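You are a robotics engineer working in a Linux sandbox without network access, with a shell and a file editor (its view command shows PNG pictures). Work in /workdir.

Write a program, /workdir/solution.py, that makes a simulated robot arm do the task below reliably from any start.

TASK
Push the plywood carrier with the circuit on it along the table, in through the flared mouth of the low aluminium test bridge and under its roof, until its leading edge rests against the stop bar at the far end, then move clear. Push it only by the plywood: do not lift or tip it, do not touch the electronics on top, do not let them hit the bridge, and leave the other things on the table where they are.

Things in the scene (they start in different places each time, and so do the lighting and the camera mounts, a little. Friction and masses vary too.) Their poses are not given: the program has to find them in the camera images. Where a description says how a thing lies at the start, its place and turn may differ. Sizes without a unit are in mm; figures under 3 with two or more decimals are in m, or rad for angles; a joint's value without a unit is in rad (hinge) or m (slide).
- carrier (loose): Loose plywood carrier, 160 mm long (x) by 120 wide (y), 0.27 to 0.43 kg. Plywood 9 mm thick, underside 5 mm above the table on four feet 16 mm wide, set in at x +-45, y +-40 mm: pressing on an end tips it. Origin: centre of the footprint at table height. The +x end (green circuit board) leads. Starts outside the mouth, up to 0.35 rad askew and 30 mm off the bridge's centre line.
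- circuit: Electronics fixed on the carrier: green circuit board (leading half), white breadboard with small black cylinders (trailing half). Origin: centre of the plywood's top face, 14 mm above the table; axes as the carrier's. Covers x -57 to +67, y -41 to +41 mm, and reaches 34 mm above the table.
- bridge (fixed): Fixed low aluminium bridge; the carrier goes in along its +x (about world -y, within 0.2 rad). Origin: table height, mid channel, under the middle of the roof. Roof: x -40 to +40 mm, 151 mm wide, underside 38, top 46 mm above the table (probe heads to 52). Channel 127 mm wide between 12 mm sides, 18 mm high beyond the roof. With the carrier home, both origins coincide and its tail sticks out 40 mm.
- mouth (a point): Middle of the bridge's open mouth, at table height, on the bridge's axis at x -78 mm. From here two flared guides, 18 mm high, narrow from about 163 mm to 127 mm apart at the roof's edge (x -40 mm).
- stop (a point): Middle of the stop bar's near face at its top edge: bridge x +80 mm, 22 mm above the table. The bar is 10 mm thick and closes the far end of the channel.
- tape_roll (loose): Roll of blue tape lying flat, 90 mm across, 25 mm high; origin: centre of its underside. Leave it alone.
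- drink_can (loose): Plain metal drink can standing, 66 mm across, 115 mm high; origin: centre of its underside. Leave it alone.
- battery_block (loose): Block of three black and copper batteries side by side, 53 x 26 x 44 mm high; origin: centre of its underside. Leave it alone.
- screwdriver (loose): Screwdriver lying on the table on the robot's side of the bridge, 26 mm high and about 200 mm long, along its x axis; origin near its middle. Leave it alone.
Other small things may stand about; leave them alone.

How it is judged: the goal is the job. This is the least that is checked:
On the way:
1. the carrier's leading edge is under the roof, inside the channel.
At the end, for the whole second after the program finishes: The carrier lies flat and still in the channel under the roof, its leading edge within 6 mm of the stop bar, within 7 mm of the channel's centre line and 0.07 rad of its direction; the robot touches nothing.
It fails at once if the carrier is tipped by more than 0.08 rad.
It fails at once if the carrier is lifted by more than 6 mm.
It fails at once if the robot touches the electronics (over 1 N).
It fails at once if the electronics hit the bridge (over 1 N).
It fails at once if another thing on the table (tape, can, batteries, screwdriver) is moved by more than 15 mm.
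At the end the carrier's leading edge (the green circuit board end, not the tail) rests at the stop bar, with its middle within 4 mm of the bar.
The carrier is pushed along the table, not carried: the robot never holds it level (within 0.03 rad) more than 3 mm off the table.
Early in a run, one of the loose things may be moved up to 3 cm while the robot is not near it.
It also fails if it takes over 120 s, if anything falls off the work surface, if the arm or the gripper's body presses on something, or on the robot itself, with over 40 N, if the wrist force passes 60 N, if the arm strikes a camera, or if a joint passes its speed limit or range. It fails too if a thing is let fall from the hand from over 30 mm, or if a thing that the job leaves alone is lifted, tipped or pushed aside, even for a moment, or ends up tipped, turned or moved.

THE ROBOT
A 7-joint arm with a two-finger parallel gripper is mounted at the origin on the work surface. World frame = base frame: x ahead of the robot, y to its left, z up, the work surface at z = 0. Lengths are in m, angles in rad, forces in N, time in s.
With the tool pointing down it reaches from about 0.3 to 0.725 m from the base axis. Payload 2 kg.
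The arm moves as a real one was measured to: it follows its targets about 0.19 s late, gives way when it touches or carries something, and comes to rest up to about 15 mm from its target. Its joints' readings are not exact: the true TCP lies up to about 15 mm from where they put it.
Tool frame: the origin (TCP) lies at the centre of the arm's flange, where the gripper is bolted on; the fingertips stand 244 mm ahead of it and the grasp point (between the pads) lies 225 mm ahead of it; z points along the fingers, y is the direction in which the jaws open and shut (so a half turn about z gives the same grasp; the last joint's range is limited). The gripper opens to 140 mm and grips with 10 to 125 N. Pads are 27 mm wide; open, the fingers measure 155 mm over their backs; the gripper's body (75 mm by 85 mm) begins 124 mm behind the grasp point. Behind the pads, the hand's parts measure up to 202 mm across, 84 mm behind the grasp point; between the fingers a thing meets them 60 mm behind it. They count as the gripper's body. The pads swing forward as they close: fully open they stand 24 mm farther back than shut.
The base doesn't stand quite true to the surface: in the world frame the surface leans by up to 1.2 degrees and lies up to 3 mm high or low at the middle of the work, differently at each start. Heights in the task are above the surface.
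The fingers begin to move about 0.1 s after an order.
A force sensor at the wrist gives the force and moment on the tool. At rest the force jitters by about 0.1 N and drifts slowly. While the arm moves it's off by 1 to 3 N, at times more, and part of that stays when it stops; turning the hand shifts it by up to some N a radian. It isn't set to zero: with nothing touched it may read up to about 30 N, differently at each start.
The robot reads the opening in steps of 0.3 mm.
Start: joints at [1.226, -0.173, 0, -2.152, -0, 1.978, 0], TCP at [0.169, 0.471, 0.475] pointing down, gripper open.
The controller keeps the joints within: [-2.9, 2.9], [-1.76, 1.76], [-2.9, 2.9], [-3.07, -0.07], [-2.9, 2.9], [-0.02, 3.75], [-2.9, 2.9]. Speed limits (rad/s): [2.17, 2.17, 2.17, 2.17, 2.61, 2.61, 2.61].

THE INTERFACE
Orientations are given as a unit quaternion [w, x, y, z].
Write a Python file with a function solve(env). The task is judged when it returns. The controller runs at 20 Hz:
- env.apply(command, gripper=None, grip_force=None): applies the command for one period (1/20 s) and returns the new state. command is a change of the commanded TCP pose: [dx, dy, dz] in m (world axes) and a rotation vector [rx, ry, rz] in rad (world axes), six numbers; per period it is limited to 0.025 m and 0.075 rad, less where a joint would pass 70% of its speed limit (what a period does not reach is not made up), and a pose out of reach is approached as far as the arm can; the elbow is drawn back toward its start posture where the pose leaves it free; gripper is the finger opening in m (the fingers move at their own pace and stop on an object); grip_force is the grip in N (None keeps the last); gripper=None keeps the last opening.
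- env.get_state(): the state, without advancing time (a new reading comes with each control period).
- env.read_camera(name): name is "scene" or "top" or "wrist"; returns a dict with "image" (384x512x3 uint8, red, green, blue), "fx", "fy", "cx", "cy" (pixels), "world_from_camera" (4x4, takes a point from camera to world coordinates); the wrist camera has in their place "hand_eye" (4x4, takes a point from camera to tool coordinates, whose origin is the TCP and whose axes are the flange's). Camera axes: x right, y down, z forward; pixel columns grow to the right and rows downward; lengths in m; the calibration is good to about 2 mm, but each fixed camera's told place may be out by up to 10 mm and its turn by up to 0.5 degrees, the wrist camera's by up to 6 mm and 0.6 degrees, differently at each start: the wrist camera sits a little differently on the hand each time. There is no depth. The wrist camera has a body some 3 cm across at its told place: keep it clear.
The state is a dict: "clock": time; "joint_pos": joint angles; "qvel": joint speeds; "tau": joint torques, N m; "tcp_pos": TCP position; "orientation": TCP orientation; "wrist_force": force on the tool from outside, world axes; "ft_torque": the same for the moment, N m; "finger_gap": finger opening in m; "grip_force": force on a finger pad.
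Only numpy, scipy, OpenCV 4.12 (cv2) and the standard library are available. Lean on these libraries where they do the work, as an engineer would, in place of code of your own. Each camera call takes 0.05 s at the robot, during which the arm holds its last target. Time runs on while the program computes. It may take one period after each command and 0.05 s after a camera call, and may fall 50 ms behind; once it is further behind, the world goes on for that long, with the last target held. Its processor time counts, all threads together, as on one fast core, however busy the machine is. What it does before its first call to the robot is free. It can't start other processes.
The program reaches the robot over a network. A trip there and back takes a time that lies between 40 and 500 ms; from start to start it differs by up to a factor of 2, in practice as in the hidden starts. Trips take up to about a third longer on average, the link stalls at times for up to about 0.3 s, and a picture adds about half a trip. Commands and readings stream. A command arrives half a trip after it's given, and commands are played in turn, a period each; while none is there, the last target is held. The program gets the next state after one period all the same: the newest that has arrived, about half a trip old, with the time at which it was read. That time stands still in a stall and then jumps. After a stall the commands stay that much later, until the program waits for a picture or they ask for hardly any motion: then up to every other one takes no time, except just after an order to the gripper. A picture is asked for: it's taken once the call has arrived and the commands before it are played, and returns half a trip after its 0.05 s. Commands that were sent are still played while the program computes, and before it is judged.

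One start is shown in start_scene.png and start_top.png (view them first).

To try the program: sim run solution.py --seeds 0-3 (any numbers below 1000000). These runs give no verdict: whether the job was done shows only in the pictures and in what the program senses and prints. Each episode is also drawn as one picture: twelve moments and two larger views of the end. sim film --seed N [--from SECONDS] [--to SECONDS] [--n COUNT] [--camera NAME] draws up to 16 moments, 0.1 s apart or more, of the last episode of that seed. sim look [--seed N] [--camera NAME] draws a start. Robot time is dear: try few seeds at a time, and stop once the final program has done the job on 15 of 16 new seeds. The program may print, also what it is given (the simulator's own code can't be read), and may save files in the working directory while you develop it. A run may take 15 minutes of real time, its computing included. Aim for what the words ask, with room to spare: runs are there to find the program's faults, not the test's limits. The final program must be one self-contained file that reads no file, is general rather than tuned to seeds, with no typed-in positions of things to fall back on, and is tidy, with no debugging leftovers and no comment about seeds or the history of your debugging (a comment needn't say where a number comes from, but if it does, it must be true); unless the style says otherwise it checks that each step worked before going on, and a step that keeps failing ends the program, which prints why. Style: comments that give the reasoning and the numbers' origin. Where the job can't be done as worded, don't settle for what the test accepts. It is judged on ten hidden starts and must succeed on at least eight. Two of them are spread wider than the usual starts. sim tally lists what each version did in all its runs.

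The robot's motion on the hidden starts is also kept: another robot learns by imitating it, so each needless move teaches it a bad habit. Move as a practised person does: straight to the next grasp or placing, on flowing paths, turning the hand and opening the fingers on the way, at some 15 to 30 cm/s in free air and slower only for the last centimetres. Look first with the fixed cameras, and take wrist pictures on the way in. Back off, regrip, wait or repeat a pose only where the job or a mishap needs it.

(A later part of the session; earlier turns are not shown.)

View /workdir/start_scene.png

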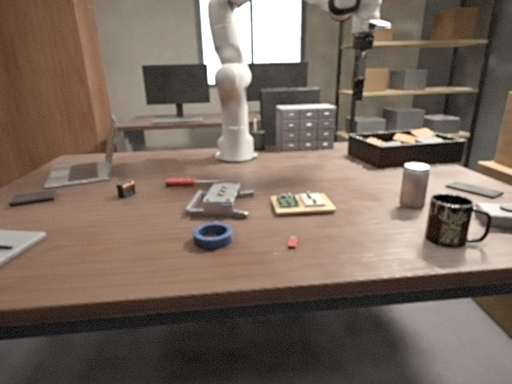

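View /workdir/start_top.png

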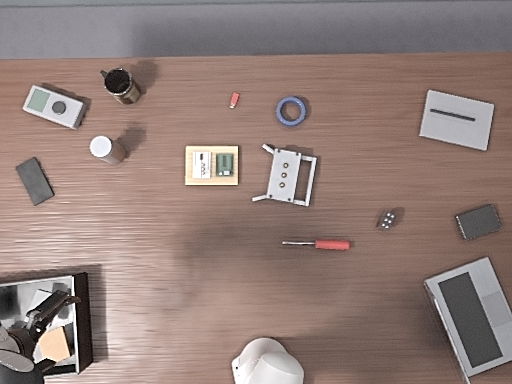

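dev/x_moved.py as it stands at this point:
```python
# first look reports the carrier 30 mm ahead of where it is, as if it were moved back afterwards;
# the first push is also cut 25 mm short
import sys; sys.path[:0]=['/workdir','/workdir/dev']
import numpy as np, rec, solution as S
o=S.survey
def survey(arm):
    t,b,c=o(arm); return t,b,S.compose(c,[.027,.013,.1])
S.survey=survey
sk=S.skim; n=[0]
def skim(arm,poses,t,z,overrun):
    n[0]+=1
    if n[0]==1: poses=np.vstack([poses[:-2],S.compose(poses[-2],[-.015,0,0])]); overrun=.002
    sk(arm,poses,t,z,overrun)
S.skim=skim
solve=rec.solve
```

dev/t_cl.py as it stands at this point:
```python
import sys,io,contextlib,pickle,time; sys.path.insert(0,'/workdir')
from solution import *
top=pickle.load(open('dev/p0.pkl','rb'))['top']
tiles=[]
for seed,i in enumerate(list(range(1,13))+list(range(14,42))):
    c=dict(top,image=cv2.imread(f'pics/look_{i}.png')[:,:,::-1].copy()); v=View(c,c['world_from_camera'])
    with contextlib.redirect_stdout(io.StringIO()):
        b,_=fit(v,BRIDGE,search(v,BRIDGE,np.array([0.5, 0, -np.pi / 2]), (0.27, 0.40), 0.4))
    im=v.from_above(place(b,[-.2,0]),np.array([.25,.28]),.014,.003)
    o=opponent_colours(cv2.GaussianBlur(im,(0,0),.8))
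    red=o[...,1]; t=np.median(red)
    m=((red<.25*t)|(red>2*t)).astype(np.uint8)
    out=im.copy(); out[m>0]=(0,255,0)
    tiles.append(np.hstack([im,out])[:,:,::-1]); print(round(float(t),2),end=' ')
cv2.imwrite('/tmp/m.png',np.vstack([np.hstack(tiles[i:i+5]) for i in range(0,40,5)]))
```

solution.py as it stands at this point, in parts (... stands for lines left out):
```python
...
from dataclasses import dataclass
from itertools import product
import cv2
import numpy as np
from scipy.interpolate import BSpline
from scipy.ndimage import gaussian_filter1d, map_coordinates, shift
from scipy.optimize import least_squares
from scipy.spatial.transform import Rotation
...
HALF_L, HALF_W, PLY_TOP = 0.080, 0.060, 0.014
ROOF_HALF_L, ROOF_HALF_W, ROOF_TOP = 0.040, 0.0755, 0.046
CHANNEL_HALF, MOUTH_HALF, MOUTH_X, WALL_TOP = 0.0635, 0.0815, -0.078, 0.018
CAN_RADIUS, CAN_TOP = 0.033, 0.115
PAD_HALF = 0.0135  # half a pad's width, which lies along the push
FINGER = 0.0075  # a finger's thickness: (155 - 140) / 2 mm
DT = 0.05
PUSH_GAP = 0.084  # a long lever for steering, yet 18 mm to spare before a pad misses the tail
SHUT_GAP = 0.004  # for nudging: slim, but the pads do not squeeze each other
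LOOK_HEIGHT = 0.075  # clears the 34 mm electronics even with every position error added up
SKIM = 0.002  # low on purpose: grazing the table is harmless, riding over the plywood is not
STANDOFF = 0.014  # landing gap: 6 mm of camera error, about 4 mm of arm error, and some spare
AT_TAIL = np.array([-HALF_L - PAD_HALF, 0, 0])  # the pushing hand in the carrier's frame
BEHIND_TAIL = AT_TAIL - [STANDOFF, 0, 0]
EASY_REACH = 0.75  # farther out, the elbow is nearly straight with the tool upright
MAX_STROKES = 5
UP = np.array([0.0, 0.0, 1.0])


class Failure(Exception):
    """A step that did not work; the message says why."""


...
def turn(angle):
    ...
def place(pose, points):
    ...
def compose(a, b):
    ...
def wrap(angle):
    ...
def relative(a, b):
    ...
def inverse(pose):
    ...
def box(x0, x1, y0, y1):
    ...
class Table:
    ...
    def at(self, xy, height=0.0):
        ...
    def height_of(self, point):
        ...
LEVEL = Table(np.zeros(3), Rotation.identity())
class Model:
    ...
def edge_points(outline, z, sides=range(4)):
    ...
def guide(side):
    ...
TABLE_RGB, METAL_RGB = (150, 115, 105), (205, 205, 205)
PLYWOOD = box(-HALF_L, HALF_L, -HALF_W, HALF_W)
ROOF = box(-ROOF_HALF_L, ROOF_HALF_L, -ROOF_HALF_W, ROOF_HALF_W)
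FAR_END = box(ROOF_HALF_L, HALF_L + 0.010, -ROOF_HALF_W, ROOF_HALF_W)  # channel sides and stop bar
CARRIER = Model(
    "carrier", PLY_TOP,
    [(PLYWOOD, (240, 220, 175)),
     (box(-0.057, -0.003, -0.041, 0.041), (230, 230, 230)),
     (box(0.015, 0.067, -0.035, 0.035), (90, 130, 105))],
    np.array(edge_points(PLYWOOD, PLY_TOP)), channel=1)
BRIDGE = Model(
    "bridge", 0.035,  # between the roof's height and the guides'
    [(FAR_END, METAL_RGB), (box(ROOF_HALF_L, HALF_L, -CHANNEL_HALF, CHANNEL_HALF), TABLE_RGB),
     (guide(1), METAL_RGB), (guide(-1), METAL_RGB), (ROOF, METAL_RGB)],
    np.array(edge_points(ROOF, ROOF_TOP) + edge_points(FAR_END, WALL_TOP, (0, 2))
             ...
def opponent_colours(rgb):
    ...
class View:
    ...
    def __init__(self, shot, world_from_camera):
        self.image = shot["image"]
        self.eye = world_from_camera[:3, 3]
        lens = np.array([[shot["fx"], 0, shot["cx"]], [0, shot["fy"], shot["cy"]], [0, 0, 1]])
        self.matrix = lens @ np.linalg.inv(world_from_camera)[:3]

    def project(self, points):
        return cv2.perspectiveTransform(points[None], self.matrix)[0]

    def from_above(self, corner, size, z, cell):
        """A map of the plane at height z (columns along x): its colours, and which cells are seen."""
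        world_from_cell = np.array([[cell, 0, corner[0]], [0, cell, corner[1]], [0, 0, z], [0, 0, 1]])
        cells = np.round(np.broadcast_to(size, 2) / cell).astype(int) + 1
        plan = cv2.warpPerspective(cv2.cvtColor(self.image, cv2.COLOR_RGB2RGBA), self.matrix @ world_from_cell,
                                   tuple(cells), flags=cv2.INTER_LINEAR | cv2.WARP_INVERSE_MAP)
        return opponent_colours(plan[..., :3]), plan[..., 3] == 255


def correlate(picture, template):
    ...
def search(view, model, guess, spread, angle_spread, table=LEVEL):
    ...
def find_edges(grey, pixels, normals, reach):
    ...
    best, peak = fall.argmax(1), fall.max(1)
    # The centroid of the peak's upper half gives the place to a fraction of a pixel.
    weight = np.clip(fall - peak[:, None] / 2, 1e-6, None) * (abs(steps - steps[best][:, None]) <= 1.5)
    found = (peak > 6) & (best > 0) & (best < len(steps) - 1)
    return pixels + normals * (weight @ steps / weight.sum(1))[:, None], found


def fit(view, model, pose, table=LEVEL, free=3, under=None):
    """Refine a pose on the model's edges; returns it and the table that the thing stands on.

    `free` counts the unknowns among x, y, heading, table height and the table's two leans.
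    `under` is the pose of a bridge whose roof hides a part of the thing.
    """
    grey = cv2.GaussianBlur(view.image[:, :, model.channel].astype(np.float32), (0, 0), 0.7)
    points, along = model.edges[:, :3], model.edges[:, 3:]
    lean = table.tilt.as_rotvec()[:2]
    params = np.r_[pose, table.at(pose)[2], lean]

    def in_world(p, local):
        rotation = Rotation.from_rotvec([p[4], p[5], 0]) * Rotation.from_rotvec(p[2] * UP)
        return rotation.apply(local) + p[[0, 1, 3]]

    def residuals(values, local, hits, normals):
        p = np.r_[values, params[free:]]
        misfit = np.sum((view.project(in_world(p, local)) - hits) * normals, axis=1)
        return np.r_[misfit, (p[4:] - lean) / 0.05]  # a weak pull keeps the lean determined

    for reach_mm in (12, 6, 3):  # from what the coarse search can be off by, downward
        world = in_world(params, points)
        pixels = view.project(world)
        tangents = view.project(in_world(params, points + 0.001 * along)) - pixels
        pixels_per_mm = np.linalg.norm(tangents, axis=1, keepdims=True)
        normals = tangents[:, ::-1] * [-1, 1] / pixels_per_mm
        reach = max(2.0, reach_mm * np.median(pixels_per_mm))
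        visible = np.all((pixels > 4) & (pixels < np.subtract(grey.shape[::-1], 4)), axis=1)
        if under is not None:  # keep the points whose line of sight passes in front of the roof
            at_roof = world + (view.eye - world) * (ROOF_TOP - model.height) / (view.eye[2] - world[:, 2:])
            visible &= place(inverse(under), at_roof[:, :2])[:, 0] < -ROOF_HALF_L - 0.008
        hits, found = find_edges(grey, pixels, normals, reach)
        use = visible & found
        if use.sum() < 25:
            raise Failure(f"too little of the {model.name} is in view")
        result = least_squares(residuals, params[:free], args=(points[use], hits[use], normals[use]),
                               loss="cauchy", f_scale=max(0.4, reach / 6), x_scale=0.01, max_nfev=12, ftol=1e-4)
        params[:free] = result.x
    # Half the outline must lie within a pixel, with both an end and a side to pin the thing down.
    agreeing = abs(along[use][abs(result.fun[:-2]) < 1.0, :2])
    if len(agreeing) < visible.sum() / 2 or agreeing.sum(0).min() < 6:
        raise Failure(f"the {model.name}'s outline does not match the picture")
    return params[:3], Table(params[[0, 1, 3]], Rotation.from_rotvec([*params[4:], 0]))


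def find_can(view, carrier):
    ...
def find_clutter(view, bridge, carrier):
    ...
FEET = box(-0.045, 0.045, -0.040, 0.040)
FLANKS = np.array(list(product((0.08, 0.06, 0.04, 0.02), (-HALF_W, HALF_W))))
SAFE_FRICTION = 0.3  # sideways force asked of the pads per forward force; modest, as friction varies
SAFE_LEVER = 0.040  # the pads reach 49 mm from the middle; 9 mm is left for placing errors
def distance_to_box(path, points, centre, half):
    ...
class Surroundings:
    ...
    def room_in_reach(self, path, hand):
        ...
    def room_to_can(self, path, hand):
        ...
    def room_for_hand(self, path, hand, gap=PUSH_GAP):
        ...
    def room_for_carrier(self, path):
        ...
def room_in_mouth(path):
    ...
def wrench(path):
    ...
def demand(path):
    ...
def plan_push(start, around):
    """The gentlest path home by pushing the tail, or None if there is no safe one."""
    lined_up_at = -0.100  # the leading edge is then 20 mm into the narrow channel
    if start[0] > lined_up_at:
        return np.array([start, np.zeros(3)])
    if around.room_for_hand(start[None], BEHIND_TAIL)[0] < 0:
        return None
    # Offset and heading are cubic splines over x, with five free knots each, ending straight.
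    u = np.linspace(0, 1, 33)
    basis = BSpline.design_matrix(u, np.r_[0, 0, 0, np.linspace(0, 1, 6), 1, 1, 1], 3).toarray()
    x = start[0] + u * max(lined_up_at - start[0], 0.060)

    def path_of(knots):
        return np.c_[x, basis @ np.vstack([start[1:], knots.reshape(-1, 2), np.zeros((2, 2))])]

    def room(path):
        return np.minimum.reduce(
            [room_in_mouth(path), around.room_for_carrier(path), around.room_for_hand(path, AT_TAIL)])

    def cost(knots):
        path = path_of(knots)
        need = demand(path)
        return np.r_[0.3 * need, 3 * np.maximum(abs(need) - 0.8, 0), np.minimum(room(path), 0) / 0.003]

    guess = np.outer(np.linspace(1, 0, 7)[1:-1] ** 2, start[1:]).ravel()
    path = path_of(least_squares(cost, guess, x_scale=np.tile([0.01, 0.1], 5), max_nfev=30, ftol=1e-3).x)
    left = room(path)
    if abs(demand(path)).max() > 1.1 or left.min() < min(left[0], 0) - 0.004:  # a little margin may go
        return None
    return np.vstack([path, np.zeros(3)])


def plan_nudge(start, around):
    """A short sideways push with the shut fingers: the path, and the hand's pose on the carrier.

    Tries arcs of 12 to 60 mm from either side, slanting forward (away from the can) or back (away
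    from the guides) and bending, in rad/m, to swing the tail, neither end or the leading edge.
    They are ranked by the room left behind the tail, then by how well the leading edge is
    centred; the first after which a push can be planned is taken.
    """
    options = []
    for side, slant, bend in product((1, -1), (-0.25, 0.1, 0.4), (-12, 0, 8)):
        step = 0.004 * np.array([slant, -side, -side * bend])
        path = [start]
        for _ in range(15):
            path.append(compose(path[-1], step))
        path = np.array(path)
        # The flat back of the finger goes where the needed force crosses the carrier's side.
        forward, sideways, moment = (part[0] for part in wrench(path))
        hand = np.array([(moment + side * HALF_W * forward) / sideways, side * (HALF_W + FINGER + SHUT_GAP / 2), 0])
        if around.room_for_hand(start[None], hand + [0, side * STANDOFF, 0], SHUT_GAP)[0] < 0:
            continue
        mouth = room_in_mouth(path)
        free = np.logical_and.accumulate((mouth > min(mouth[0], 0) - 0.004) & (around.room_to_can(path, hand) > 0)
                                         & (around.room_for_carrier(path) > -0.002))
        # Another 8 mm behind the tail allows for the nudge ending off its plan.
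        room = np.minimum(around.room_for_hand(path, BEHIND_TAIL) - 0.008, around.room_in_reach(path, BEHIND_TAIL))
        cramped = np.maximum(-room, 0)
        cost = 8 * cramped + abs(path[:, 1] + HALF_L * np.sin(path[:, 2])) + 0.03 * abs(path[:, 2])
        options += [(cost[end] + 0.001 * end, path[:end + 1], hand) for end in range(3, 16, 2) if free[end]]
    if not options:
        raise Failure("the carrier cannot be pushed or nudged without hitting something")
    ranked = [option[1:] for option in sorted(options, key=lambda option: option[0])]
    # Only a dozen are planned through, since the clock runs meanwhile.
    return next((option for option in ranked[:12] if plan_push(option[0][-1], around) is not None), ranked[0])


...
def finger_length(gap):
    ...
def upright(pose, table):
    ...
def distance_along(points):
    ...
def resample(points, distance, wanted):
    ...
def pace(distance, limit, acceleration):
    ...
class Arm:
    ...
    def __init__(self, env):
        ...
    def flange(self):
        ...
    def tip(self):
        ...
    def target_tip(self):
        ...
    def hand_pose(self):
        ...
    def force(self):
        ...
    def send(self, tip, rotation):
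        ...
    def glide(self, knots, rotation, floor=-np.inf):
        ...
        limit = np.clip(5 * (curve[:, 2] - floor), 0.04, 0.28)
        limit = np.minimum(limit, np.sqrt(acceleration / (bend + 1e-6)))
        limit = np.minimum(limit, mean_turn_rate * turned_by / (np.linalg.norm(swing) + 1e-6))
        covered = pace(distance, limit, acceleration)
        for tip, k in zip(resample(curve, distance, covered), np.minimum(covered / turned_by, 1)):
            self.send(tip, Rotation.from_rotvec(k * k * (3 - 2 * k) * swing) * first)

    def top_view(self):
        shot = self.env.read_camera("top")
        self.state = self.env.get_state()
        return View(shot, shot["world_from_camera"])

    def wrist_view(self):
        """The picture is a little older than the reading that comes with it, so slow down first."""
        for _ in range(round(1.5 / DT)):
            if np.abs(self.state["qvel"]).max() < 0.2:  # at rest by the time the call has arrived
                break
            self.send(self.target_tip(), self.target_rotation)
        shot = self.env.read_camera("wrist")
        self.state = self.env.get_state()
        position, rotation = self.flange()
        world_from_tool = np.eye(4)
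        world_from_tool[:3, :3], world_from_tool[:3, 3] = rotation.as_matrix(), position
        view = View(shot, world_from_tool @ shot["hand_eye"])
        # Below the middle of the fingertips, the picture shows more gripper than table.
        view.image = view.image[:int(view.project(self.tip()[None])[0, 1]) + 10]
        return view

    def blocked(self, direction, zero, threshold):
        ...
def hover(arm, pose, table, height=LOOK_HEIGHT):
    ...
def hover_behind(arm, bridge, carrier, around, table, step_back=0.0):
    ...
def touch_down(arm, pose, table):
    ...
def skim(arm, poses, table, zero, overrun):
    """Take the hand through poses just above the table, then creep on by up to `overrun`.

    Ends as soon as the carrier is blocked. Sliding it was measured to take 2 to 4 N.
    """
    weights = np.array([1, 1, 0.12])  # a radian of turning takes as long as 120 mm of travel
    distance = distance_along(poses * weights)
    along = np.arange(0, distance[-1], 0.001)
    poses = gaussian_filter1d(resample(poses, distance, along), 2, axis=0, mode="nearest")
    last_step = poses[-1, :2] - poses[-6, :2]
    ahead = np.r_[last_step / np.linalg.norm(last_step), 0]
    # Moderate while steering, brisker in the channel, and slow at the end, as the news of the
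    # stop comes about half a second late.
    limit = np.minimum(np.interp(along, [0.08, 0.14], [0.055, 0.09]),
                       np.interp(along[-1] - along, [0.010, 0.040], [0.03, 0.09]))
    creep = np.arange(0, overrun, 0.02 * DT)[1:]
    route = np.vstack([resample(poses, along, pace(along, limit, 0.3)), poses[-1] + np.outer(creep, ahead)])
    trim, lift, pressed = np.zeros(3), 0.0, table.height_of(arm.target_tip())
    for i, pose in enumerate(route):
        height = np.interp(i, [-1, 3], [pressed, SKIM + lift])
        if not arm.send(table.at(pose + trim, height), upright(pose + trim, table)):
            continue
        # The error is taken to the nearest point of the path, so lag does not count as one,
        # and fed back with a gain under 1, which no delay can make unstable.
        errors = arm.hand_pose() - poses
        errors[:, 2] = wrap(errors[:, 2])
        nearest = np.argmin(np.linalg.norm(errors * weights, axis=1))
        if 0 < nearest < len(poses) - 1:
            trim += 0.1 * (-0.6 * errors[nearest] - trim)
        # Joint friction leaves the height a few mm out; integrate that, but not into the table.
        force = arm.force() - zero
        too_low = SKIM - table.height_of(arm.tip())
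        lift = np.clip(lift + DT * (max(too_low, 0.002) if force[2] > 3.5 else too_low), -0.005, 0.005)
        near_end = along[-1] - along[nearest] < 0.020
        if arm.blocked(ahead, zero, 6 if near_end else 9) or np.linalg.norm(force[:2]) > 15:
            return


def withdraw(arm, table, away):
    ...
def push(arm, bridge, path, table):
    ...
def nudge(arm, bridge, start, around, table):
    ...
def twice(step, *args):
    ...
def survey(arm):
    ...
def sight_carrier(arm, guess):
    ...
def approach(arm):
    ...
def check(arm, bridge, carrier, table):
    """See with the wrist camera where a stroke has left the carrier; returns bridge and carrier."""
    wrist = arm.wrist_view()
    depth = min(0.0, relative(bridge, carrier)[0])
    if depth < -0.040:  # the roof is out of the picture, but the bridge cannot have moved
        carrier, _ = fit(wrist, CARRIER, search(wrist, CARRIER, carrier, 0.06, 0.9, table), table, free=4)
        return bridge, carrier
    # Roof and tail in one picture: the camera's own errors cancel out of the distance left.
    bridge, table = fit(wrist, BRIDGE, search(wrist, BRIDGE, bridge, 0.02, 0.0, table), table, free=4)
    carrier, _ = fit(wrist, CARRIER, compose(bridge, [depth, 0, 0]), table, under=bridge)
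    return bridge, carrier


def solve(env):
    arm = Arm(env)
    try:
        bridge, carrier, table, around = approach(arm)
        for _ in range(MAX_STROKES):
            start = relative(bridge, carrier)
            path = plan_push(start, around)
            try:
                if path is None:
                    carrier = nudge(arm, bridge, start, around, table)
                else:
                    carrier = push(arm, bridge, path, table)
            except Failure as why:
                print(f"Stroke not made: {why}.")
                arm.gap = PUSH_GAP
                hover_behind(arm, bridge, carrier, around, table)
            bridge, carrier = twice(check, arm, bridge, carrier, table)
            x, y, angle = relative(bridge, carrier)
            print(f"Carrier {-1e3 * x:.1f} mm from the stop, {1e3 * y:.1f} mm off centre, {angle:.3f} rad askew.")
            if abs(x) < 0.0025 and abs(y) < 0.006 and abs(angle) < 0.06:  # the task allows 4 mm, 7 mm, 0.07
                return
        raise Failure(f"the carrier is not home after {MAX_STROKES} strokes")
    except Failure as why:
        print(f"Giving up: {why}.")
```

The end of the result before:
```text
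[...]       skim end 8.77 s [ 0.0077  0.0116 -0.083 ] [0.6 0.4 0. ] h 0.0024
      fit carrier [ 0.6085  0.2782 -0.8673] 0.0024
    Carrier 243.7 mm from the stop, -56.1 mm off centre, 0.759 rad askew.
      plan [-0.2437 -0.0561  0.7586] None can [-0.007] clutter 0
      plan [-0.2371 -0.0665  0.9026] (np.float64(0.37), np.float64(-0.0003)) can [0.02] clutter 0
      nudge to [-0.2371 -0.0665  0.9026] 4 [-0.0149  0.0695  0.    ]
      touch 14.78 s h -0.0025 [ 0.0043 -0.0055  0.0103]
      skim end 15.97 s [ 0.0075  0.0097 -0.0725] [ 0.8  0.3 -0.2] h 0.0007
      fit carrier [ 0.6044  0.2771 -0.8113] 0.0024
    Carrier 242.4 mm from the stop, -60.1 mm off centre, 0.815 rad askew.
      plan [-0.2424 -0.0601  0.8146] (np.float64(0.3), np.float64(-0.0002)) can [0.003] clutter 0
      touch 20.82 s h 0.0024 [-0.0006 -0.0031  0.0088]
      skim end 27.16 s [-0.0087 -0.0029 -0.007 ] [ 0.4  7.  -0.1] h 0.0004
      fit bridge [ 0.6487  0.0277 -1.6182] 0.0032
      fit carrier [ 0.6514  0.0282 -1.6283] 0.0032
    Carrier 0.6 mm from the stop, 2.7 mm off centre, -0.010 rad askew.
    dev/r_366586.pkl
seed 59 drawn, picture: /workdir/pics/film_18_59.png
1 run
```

```bash
cd /workdir; python3 - <<'E'
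s=open('solution.py').read()
def rep(a,b):
    global s
    assert s.count(a)==1,a
    s=s.replace(a,b)
rep('''        self.matrix = lens @ np.linalg.inv(world_from_camera)[:3]
''','''        self.matrix = lens @ np.linalg.inv(world_from_camera)[:3]
        self.usable = np.full(self.image.shape[:2], 255, np.uint8)
        self.usable[:4] = self.usable[-4:] = self.usable[:, :4] = self.usable[:, -4:] = 0
''')
rep("        self.eye = world_from_camera[:3, 3]\n","        self.eye = world_from_camera[:3, 3]\n")
rep('''    def from_above(self''','''    def shows(self, pixels):
        return map_coordinates(self.usable, pixels.T[::-1], order=0) > 0

    def hide_bridge(self, bridge, table):
        """Leave the bridge out of account, so that its bright edges cannot pass for the carrier's."""
        for outline, height in ((ROOF, ROOF_TOP), (FAR_END, WALL_TOP), (guide(1), WALL_TOP), (guide(-1), WALL_TOP)):
            corners = np.int32(self.project(np.array([table.at(xy, height) for xy in place(bridge, outline)])))
            cv2.fillConvexPoly(self.usable, corners, 0)
            cv2.polylines(self.usable, [corners], True, 0, thickness=9)

    def from_above(self''')
rep("cv2.cvtColor(self.image, cv2.COLOR_RGB2RGBA), self.matrix @ world_from_cell,","np.dstack([self.image, self.usable]), self.matrix @ world_from_cell,")
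rep("free=3, under=None):","free=3):")
rep("    `under` is the pose of a bridge whose roof hides a part of the thing.\n","")
a=s.index("        visible = np.all((pixels > 4)"); b=s.index("        hits, found = find_edges")
s=s[:a]+"        visible = view.shows(pixels)\n"+s[b:]
rep('''        world = in_world(params, points)
        pixels = view.project(world)
''','''        pixels = view.project(in_world(params, points))
''')
rep("view.image = view.image[:int(view.project(self.tip()[None])[0, 1]) + 10]","view.usable[int(view.project(self.tip()[None])[0, 1]) + 6:] = 0")
rep('''    def top_view(self):''','''    def settle(self, joint_speed):
        """Hold the target until the lagging arm has slowed to this speed."""
        for _ in range(round(1.5 / DT)):
            if np.abs(self.state["qvel"]).max() < joint_speed:
                return
            self.send(self.target_tip(), self.target_rotation)

    def top_view(self):''')
a=s.index('''        """The picture is a little older'''); b=s.index('''        shot = self.env.read_camera("wrist")''')
s=s[:a]+'''        # The picture is a little older than the reading that comes with it, so the arm must be
        # at rest; from this speed it is, by the time the call has arrived.
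        self.settle(0.2)
'''+s[b:]
rep('''np.linalg.norm(force[:2]) > 15:
            return
''','''np.linalg.norm(force[:2]) > 15:
            return
    arm.settle(0.06)
''')
a=s.index("    depth = min(0.0, relative(bridge, carrier)[0])"); b=s.index("def solve(env)")
s=s[:a]+'''    if relative(bridge, carrier)[0] > -0.050:
        # The roof is in the picture too, so the camera's own errors cancel out of the distance left.
        bridge, table = fit(wrist, BRIDGE, search(wrist, BRIDGE, bridge, 0.02, 0.0, table), table, free=4)
    wrist.hide_bridge(bridge, table)
    carrier, _ = fit(wrist, CARRIER, search(wrist, CARRIER, carrier, 0.06, 0.9, table), table, free=4)
    pose = relative(bridge, carrier)
    if pose[0] > 0.004 or (pose[0] > -0.100 and abs(pose[1]) > 0.012):
        raise Failure("the carrier seems to be inside the bridge's metal")
    return bridge, carrier


'''+s[b:]
rep('''                                         & (around.room_for_carrier(path) > -0.002))
''','''                                         & (around.room_for_carrier(path) > -0.002)
                                         & (abs(path[:, 2]) <= max(0.4, abs(start[2]))))
''')
open('solution.py','w').write(s)
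E
cat > dev/t8.py <<'E'
import sys,pickle,time,glob; sys.path.insert(0,'/workdir')
from solution import *
import solution as S
np.set_printoptions(precision=4,suppress=True,linewidth=200)
class E:
    def __init__(s,p): s.p=p
    def get_state(s): return dict(s.p[2],qvel=np.zeros(7))
    def read_camera(s,n): return s.p[1]
rng=np.random.default_rng(0); ims=[]
def run(f,k,bridge,rel):
    d=pickle.load(open(f'dev/r_{f}.pkl','rb')); poses,tp,tr=d['dbg'][:3]; T=Table(tp,Rotation.from_rotvec(tr)); bridge=np.array(bridge)
    ims.append(d['pics'][k][1]['image'][:,:,::-1])
    for e in ([0,0,0],[-.025,.008,.03],[.02,-.008,-.03],[-.045,0,0]):
        t=time.process_time()
        try:
            b,c=check(Arm(E(d['pics'][k])),bridge+[.004,-.003,0],compose(bridge,np.add(rel,e)),T); print(f,k,e,relative(b,c),'%.2f'%(time.process_time()-t))
        except Failure as x: print(f,k,e,x)
for k in (3,4,5): run('341248',k,[.544,-.074,-1.672],[-.022,0,0])
run('366586',-1,[.6487,.0277,-1.618],[0,0,0]); run('370023',-1,[.5763,-.036,-1.76],[0,0,0]);run('373619',-1,[.4744,-.1327,-1.656],[0,0,0]);run('381768',-1,[.5063,-.0126,-1.676],[0,0,0])
run('366586',3,[.6487,.0277,-1.618],[-.24,-.06,.8]); run('370023',3,[.5763,-.036,-1.76],[-.25,0,0])
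cv2.imwrite('/tmp/m.png',np.vstack([np.hstack(ims[i:i+3]) for i in (0,3,6)]))
E
OMP_NUM_THREADS=1 python3 dev/t8.py;  OMP_NUM_THREADS=1 python3 dev/t7.py | grep -A1 -E "False|\(\(0"
```

View /tmp/m.png

```text
341248 3 [0, 0, 0] [-0.0439 -0.0041 -0.0061] 0.10
341248 3 [-0.025, 0.008, 0.03] [-0.0439 -0.0041 -0.0061] 0.10
341248 3 [0.02, -0.008, -0.03] [-0.0439 -0.0041 -0.0061] 0.09
341248 3 [-0.045, 0, 0] [-0.0465 -0.006  -0.0029] 0.06
341248 4 [0, 0, 0] [-0.0429 -0.0038 -0.0106] 0.08
341248 4 [-0.025, 0.008, 0.03] [-0.0429 -0.0038 -0.0106] 0.08
341248 4 [0.02, -0.008, -0.03] [-0.0429 -0.0038 -0.0106] 0.09
341248 4 [-0.045, 0, 0] [-0.0457 -0.0083 -0.0103] 0.06
341248 5 [0, 0, 0] [-0.0428 -0.0019 -0.0252] 0.09
341248 5 [-0.025, 0.008, 0.03] [-0.0428 -0.0019 -0.0252] 0.09
341248 5 [0.02, -0.008, -0.03] [-0.0428 -0.0019 -0.0252] 0.09
341248 5 [-0.045, 0, 0] [-0.0465 -0.0042 -0.0271] 0.07
366586 -1 [0, 0, 0] the carrier's outline does not match the picture
366586 -1 [-0.025, 0.008, 0.03] [-0.0002  0.0026 -0.0077] 0.10
366586 -1 [0.02, -0.008, -0.03] the carrier's outline does not match the picture
366586 -1 [-0.045, 0, 0] [-0.0002  0.0026 -0.0077] 0.09
370023 -1 [0, 0, 0] [-0.0001 -0.0034 -0.0133] 0.10
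370023 -1 [-0.025, 0.008, 0.03] [-0.0001 -0.0034 -0.0133] 0.10
370023 -1 [0.02, -0.008, -0.03] [-0.0001 -0.0034 -0.0133] 0.10
370023 -1 [-0.045, 0, 0] [-0.0001 -0.0034 -0.0133] 0.09
373619 -1 [0, 0, 0] [-0.0006 -0.0028  0.0019] 0.09
373619 -1 [-0.025, 0.008, 0.03] [-0.0006 -0.0028  0.0019] 0.09
373619 -1 [0.02, -0.008, -0.03] [-0.0006 -0.0028  0.0019] 0.10
373619 -1 [-0.045, 0, 0] [-0.0006 -0.0028  0.0019] 0.08
381768 -1 [0, 0, 0] [-0.0008  0.0026 -0.0085] 0.09
381768 -1 [-0.025, 0.008, 0.03] [-0.0009  0.0026 -0.0085] 0.10
381768 -1 [0.02, -0.008, -0.03] [-0.0008  0.0026 -0.0085] 0.11
381768 -1 [-0.045, 0, 0] [-0.0008  0.0026 -0.0085] 0.10
366586 3 [0, 0, 0] [-0.2512 -0.0561  0.7507] 0.08
366586 3 [-0.025, 0.008, 0.03] [-0.2512 -0.0561  0.7507] 0.07
366586 3 [0.02, -0.008, -0.03] [-0.2512 -0.0561  0.7507] 0.07
366586 3 [-0.045, 0, 0] [-0.2512 -0.0561  0.7507] 0.06
370023 3 [0, 0, 0] [-0.2574  0.0013  0.024 ] 0.06
370023 3 [-0.025, 0.008, 0.03] [-0.2574  0.0013  0.024 ] 0.07
370023 3 [0.02, -0.008, -0.03] [-0.2574  0.0013  0.024 ] 0.07
370023 3 [-0.045, 0, 0] [-0.2574  0.0013  0.024 ] 0.07
59 [-0.263 -0.02   0.333] [-0.013] [-0.013] False 0.17
    [-0.241 -0.052  0.045] 10 [-0.01  0.07  0.  ] True
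--
79 [-0.264 -0.023 -0.086] [-0.01] [-0.01] False 0.17
    [-0.255 -0.003  0.074] 6 [-0.01 -0.07  0.  ] True
--
[((0, 0), 226), ((0, 1), 24), ((1, 0), 28), ((1, 1), 201), ((1, 2), 9), ((1, 3), 4), ((1, 4), 8)]
```

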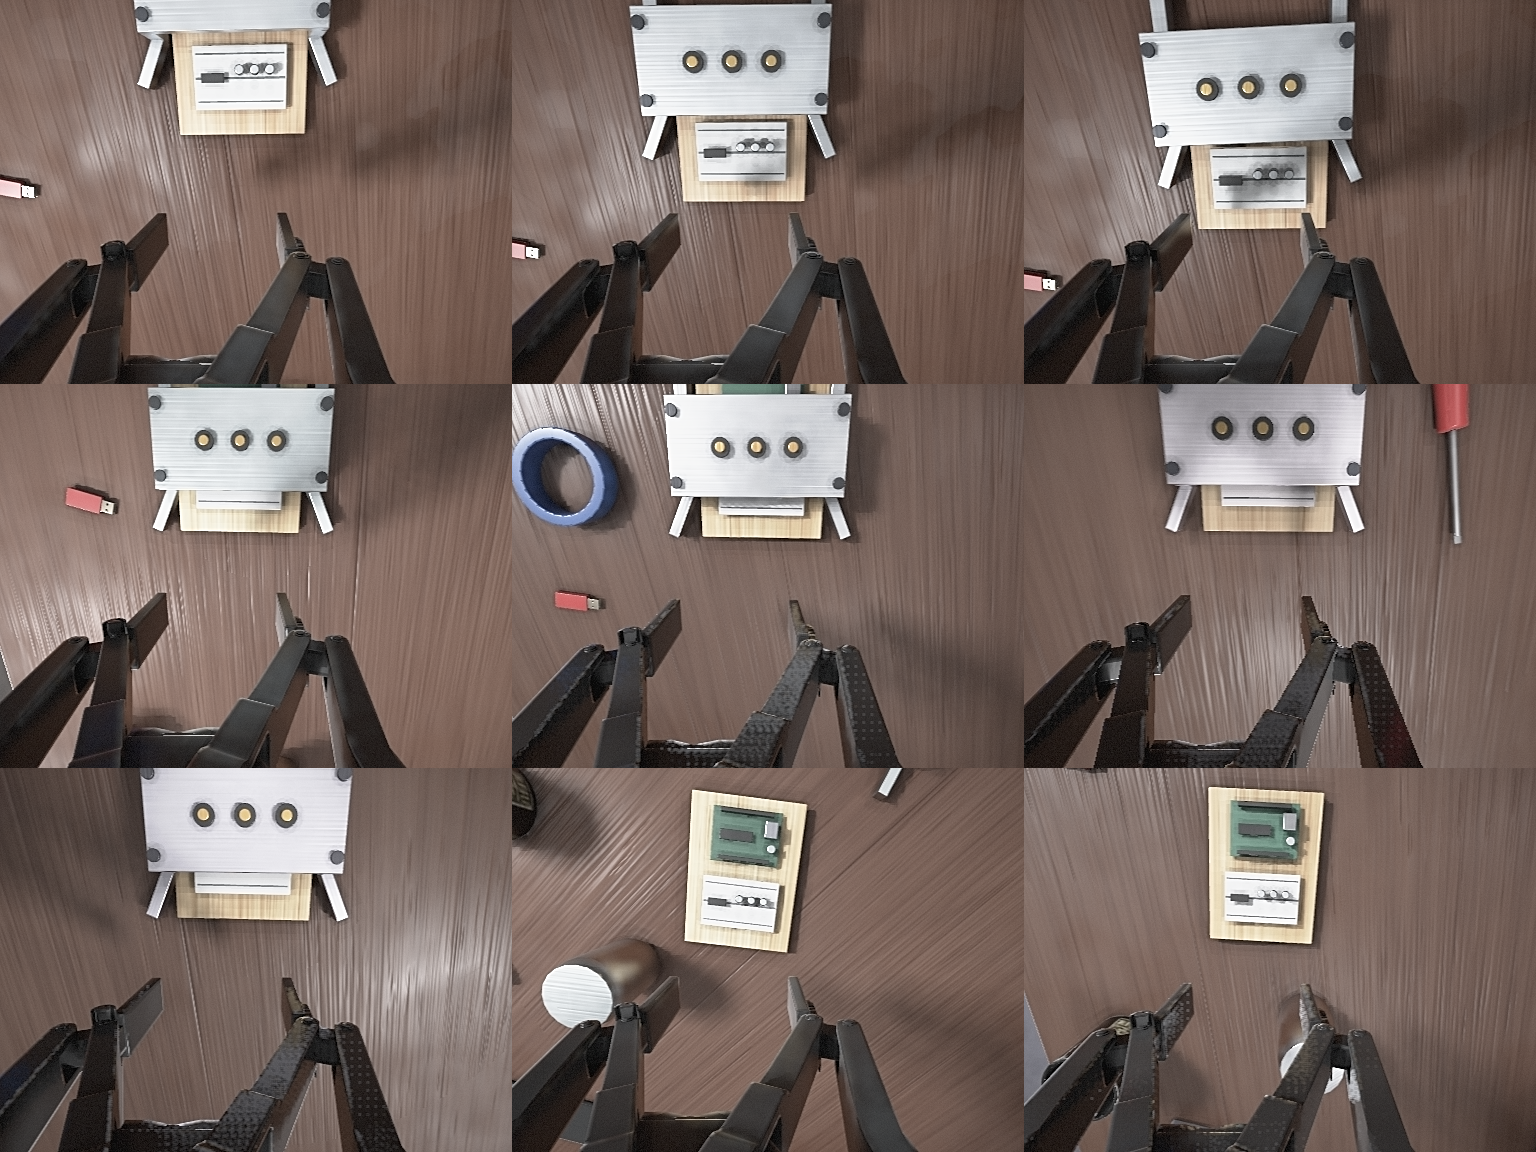

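```bash
cd /workdir; python3 - <<'E'
s=open('solution.py').read()
def rep(a,b):
    global s
    assert s.count(a)==1,a
    s=s.replace(a,b)
a=s.index("    if relative(bridge, carrier)[0] > -0.050:"); b=s.index("def solve(env)")
s=s[:a]+'''    depth = relative(bridge, carrier)[0]
    if depth > -0.050:
        # The roof is in the picture too, so the camera's own errors cancel out of the distance left.
        bridge, table = fit(wrist, BRIDGE, search(wrist, BRIDGE, bridge, 0.02, 0.0, table), table, free=4)
    wrist.hide_bridge(bridge, table)
    if depth > IN_CHANNEL:  # little of it shows, but the channel holds it straight
        guess = search(wrist, CARRIER, compose(bridge, [depth, 0, 0]), 0.04, 0.0, table)
    else:  # if it caught on a guide, it may have slewed a long way
        guess = search(wrist, CARRIER, carrier, 0.06, 0.9, table)
    carrier, _ = fit(wrist, CARRIER, guess, table, free=4)
    x, y, _ = relative(bridge, carrier)
    if x > 0.004 or (x > IN_CHANNEL and abs(y) > 0.015):
        raise Failure("the carrier was seen where the bridge's metal is")
    return bridge, carrier


def stroke(arm, bridge, carrier, around, table):
    """Push if a path leads home, otherwise nudge; returns where the carrier should now be."""
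    start = relative(bridge, carrier)
    path = plan_push(start, around)
    return nudge(arm, bridge, start, around, table) if path is None else push(arm, bridge, path, table)


def solve(env):
    arm = Arm(env)
    try:
        bridge, carrier, table, around = approach(arm)
        for _ in range(MAX_STROKES):
            try:
                carrier = stroke(arm, bridge, carrier, around, table)
            except Failure as why:  # worth one more try, with a new picture
                print(f"Stroke not made: {why}.")
                arm.gap = PUSH_GAP
                hover_behind(arm, bridge, carrier, around, table)
                bridge, carrier = twice(check, arm, bridge, carrier, table)
                carrier = stroke(arm, bridge, carrier, around, table)
            bridge, carrier = twice(check, arm, bridge, carrier, table)
            x, y, angle = relative(bridge, carrier)
            print(f"Carrier {-1e3 * x:.1f} mm from the stop, {1e3 * y:.1f} mm off centre, {angle:.3f} rad askew.")
            if abs(x) < 0.0025 and abs(y) < 0.006 and abs(angle) < 0.06:  # the task allows 4 mm, 7 mm, 0.07
                return
        raise Failure(f"the carrier is not home after {MAX_STROKES} strokes")
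    except Failure as why:
        print(f"Giving up: {why}.")
'''
rep('''    lined_up_at = -0.100  # the leading edge is then 20 mm into the narrow channel
''','')
s=s.replace("lined_up_at","IN_CHANNEL")
rep("MAX_STROKES = 5\n","IN_CHANNEL = -0.100  # the carrier's x in the bridge's frame with 20 mm of it under the roof\nMAX_STROKES = 5\n")
open('solution.py','w').write(s)
E
OMP_NUM_THREADS=1 python3 dev/t8.py | awk '{print}' | cut -c1-100; sim run dev/x_moved.py --seeds 7; sim run dev/rec.py --seeds 59
```

```text
341248 3 [0, 0, 0] [-0.0439 -0.0041 -0.0061] 0.04
341248 3 [-0.025, 0.008, 0.03] [-0.0439 -0.0041 -0.0061] 0.04
341248 3 [0.02, -0.008, -0.03] [-0.0439 -0.0041 -0.0061] 0.04
341248 3 [-0.045, 0, 0] [-0.0465 -0.006  -0.0029] 0.02
341248 4 [0, 0, 0] [-0.0429 -0.0038 -0.0106] 0.04
341248 4 [-0.025, 0.008, 0.03] [-0.0429 -0.0038 -0.0106] 0.04
341248 4 [0.02, -0.008, -0.03] [-0.0429 -0.0038 -0.0106] 0.03
341248 4 [-0.045, 0, 0] [-0.0457 -0.0083 -0.0103] 0.02
341248 5 [0, 0, 0] [-0.0428 -0.0019 -0.0252] 0.04
341248 5 [-0.025, 0.008, 0.03] [-0.0428 -0.0019 -0.0252] 0.04
341248 5 [0.02, -0.008, -0.03] [-0.0428 -0.0019 -0.0252] 0.05
341248 5 [-0.045, 0, 0] [-0.0465 -0.0042 -0.0271] 0.03
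366586 -1 [0, 0, 0] [-0.0002  0.0026 -0.0077] 0.05
366586 -1 [-0.025, 0.008, 0.03] [-0.0002  0.0026 -0.0077] 0.05
366586 -1 [0.02, -0.008, -0.03] [-0.0002  0.0026 -0.0077] 0.04
366586 -1 [-0.045, 0, 0] [-0.0002  0.0026 -0.0077] 0.04
370023 -1 [0, 0, 0] [-0.0001 -0.0034 -0.0133] 0.05
370023 -1 [-0.025, 0.008, 0.03] [-0.0001 -0.0034 -0.0133] 0.06
370023 -1 [0.02, -0.008, -0.03] [-0.0001 -0.0034 -0.0133] 0.06
370023 -1 [-0.045, 0, 0] [-0.0001 -0.0034 -0.0133] 0.06
373619 -1 [0, 0, 0] [-0.0006 -0.0028  0.0019] 0.05
373619 -1 [-0.025, 0.008, 0.03] [-0.0006 -0.0028  0.0019] 0.05
373619 -1 [0.02, -0.008, -0.03] [-0.0006 -0.0028  0.0019] 0.05
373619 -1 [-0.045, 0, 0] [-0.0006 -0.0028  0.0019] 0.04
381768 -1 [0, 0, 0] [-0.0008  0.0026 -0.0085] 0.05
381768 -1 [-0.025, 0.008, 0.03] [-0.0008  0.0026 -0.0085] 0.05
381768 -1 [0.02, -0.008, -0.03] [-0.0008  0.0026 -0.0085] 0.05
381768 -1 [-0.045, 0, 0] [-0.0058 -0.0084 -0.0087] 0.06
366586 3 [0, 0, 0] [-0.2512 -0.0561  0.7507] 0.08
366586 3 [-0.025, 0.008, 0.03] [-0.2512 -0.0561  0.7507] 0.07
366586 3 [0.02, -0.008, -0.03] [-0.2512 -0.0561  0.7507] 0.06
366586 3 [-0.045, 0, 0] [-0.2512 -0.0561  0.7507] 0.07
370023 3 [0, 0, 0] [-0.2574  0.0013  0.024 ] 0.07
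370023 3 [-0.025, 0.008, 0.03] [-0.2574  0.0013  0.024 ] 0.07
370023 3 [0.02, -0.008, -0.03] [-0.2574  0.0013  0.024 ] 0.07
370023 3 [-0.045, 0, 0] [-0.2574  0.0013  0.024 ] 0.06
seed 7: ran (19.82 s, 0.07 s of it while the program computed)
  peaks (forces smoothed over 0.04 s; joint_speed as a share of its limit): {'wrist_N': 9.0, 'joint_speed': 0.42}
  printed:
      fit bridge [ 0.5338 -0.0714 -1.6773] 0.0
      fit carrier [ 0.5833  0.1748 -1.4508] 0.0
      fit carrier [ 0.5833  0.1743 -1.4457] 0.0
      fit carrier [ 0.5903  0.1881 -1.4739] 0.0107
      plan [-0.2495  0.0231  0.2316] (np.float64(0.64), np.float64(-0.0002)) can [0.059] clutter 0
      touch 5.76 s h -0.0032 [ 0.0028 -0.0009  0.0115]
      skim end 10.66 s [-0.0191  0.007   0.0017] [2.2 3.2 4.1] h 0.0044
      fit bridge [ 0.5464 -0.0736 -1.6687] 0.0213
      fit carrier [ 0.5464 -0.0304 -1.676 ] 0.0257
    Carrier 43.0 mm from the stop, -4.2 mm off centre, -0.007 rad askew.
      plan [-0.043  -0.0042 -0.0073] (False, np.float64(-0.0043)) can [0.273] clutter 0
      touch 14.28 s h -0.0017 [ 0.0002 -0.0018 -0.0137]
      skim end 16.29 s [-0.0095  0.0032 -0.0046] [ 0.6  6.2 -0.8] h 0.0007
      fit bridge [ 0.5453 -0.0743 -1.6747] 0.0037
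      fit carrier [ 0.5481 -0.0743 -1.6766] 0.0054
    Carrier 0.4 mm from the stop, 2.8 mm off centre, -0.002 rad askew.
    dev/r_341248.pkl
seed 7 drawn, picture: /workdir/pics/film_19_7.png
1 run
seed 59: ran (23.23 s, 0.23 s of it while the program computed)
  peaks (forces smoothed over 0.04 s; joint_speed as a share of its limit): {'wrist_N': 9.4, 'joint_speed': 0.44}
  printed:
      fit bridge [ 0.6374  0.0291 -1.6222] 0.0
      fit carrier [ 0.6295  0.2858 -1.2901] 0.0
      fit carrier [ 0.6296  0.2858 -1.2893] 0.0
      fit carrier [ 0.6442  0.2885 -1.293 ] 0.0027
      plan [-0.256  -0.021   0.3329] None can [-0.014] clutter 0
      plan [-0.2346 -0.0532  0.0449] (np.float64(0.76), np.float64(-0.0004)) can [0.007] clutter 0
      nudge to [-0.2346 -0.0532  0.0449] 10 [-0.0103  0.0695  0.    ]
      touch 6.48 s h -0.0043 [-0.0006 -0.004  -0.0004]
      skim end 8.88 s [-0.0028  0.0022  0.0309] [ 1.6  0.1 -1. ] h 0.0015
      fit carrier [ 0.6168  0.2737 -1.5323] 0.0008
    Carrier 239.6 mm from the stop, -47.5 mm off centre, 0.094 rad askew.
      plan [-0.2396 -0.0475  0.0936] (np.float64(0.59), np.float64(-0.0003)) can [0.002] clutter 0
      touch 13.78 s h -0.0007 [ 0.001  -0.0021 -0.0106]
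      skim end 19.74 s [-0.0088  0.0019 -0.0044] [0.4 6.8 3. ] h 0.0055
      fit bridge [ 0.6486  0.0277 -1.6176] 0.003
      fit carrier [ 0.6512  0.0282 -1.6328] 0.0052
    Carrier 0.6 mm from the stop, 2.5 mm off centre, -0.015 rad askew.
    dev/r_366586.pkl
seed 59 drawn, picture: /workdir/pics/film_20_59.png
1 run
```

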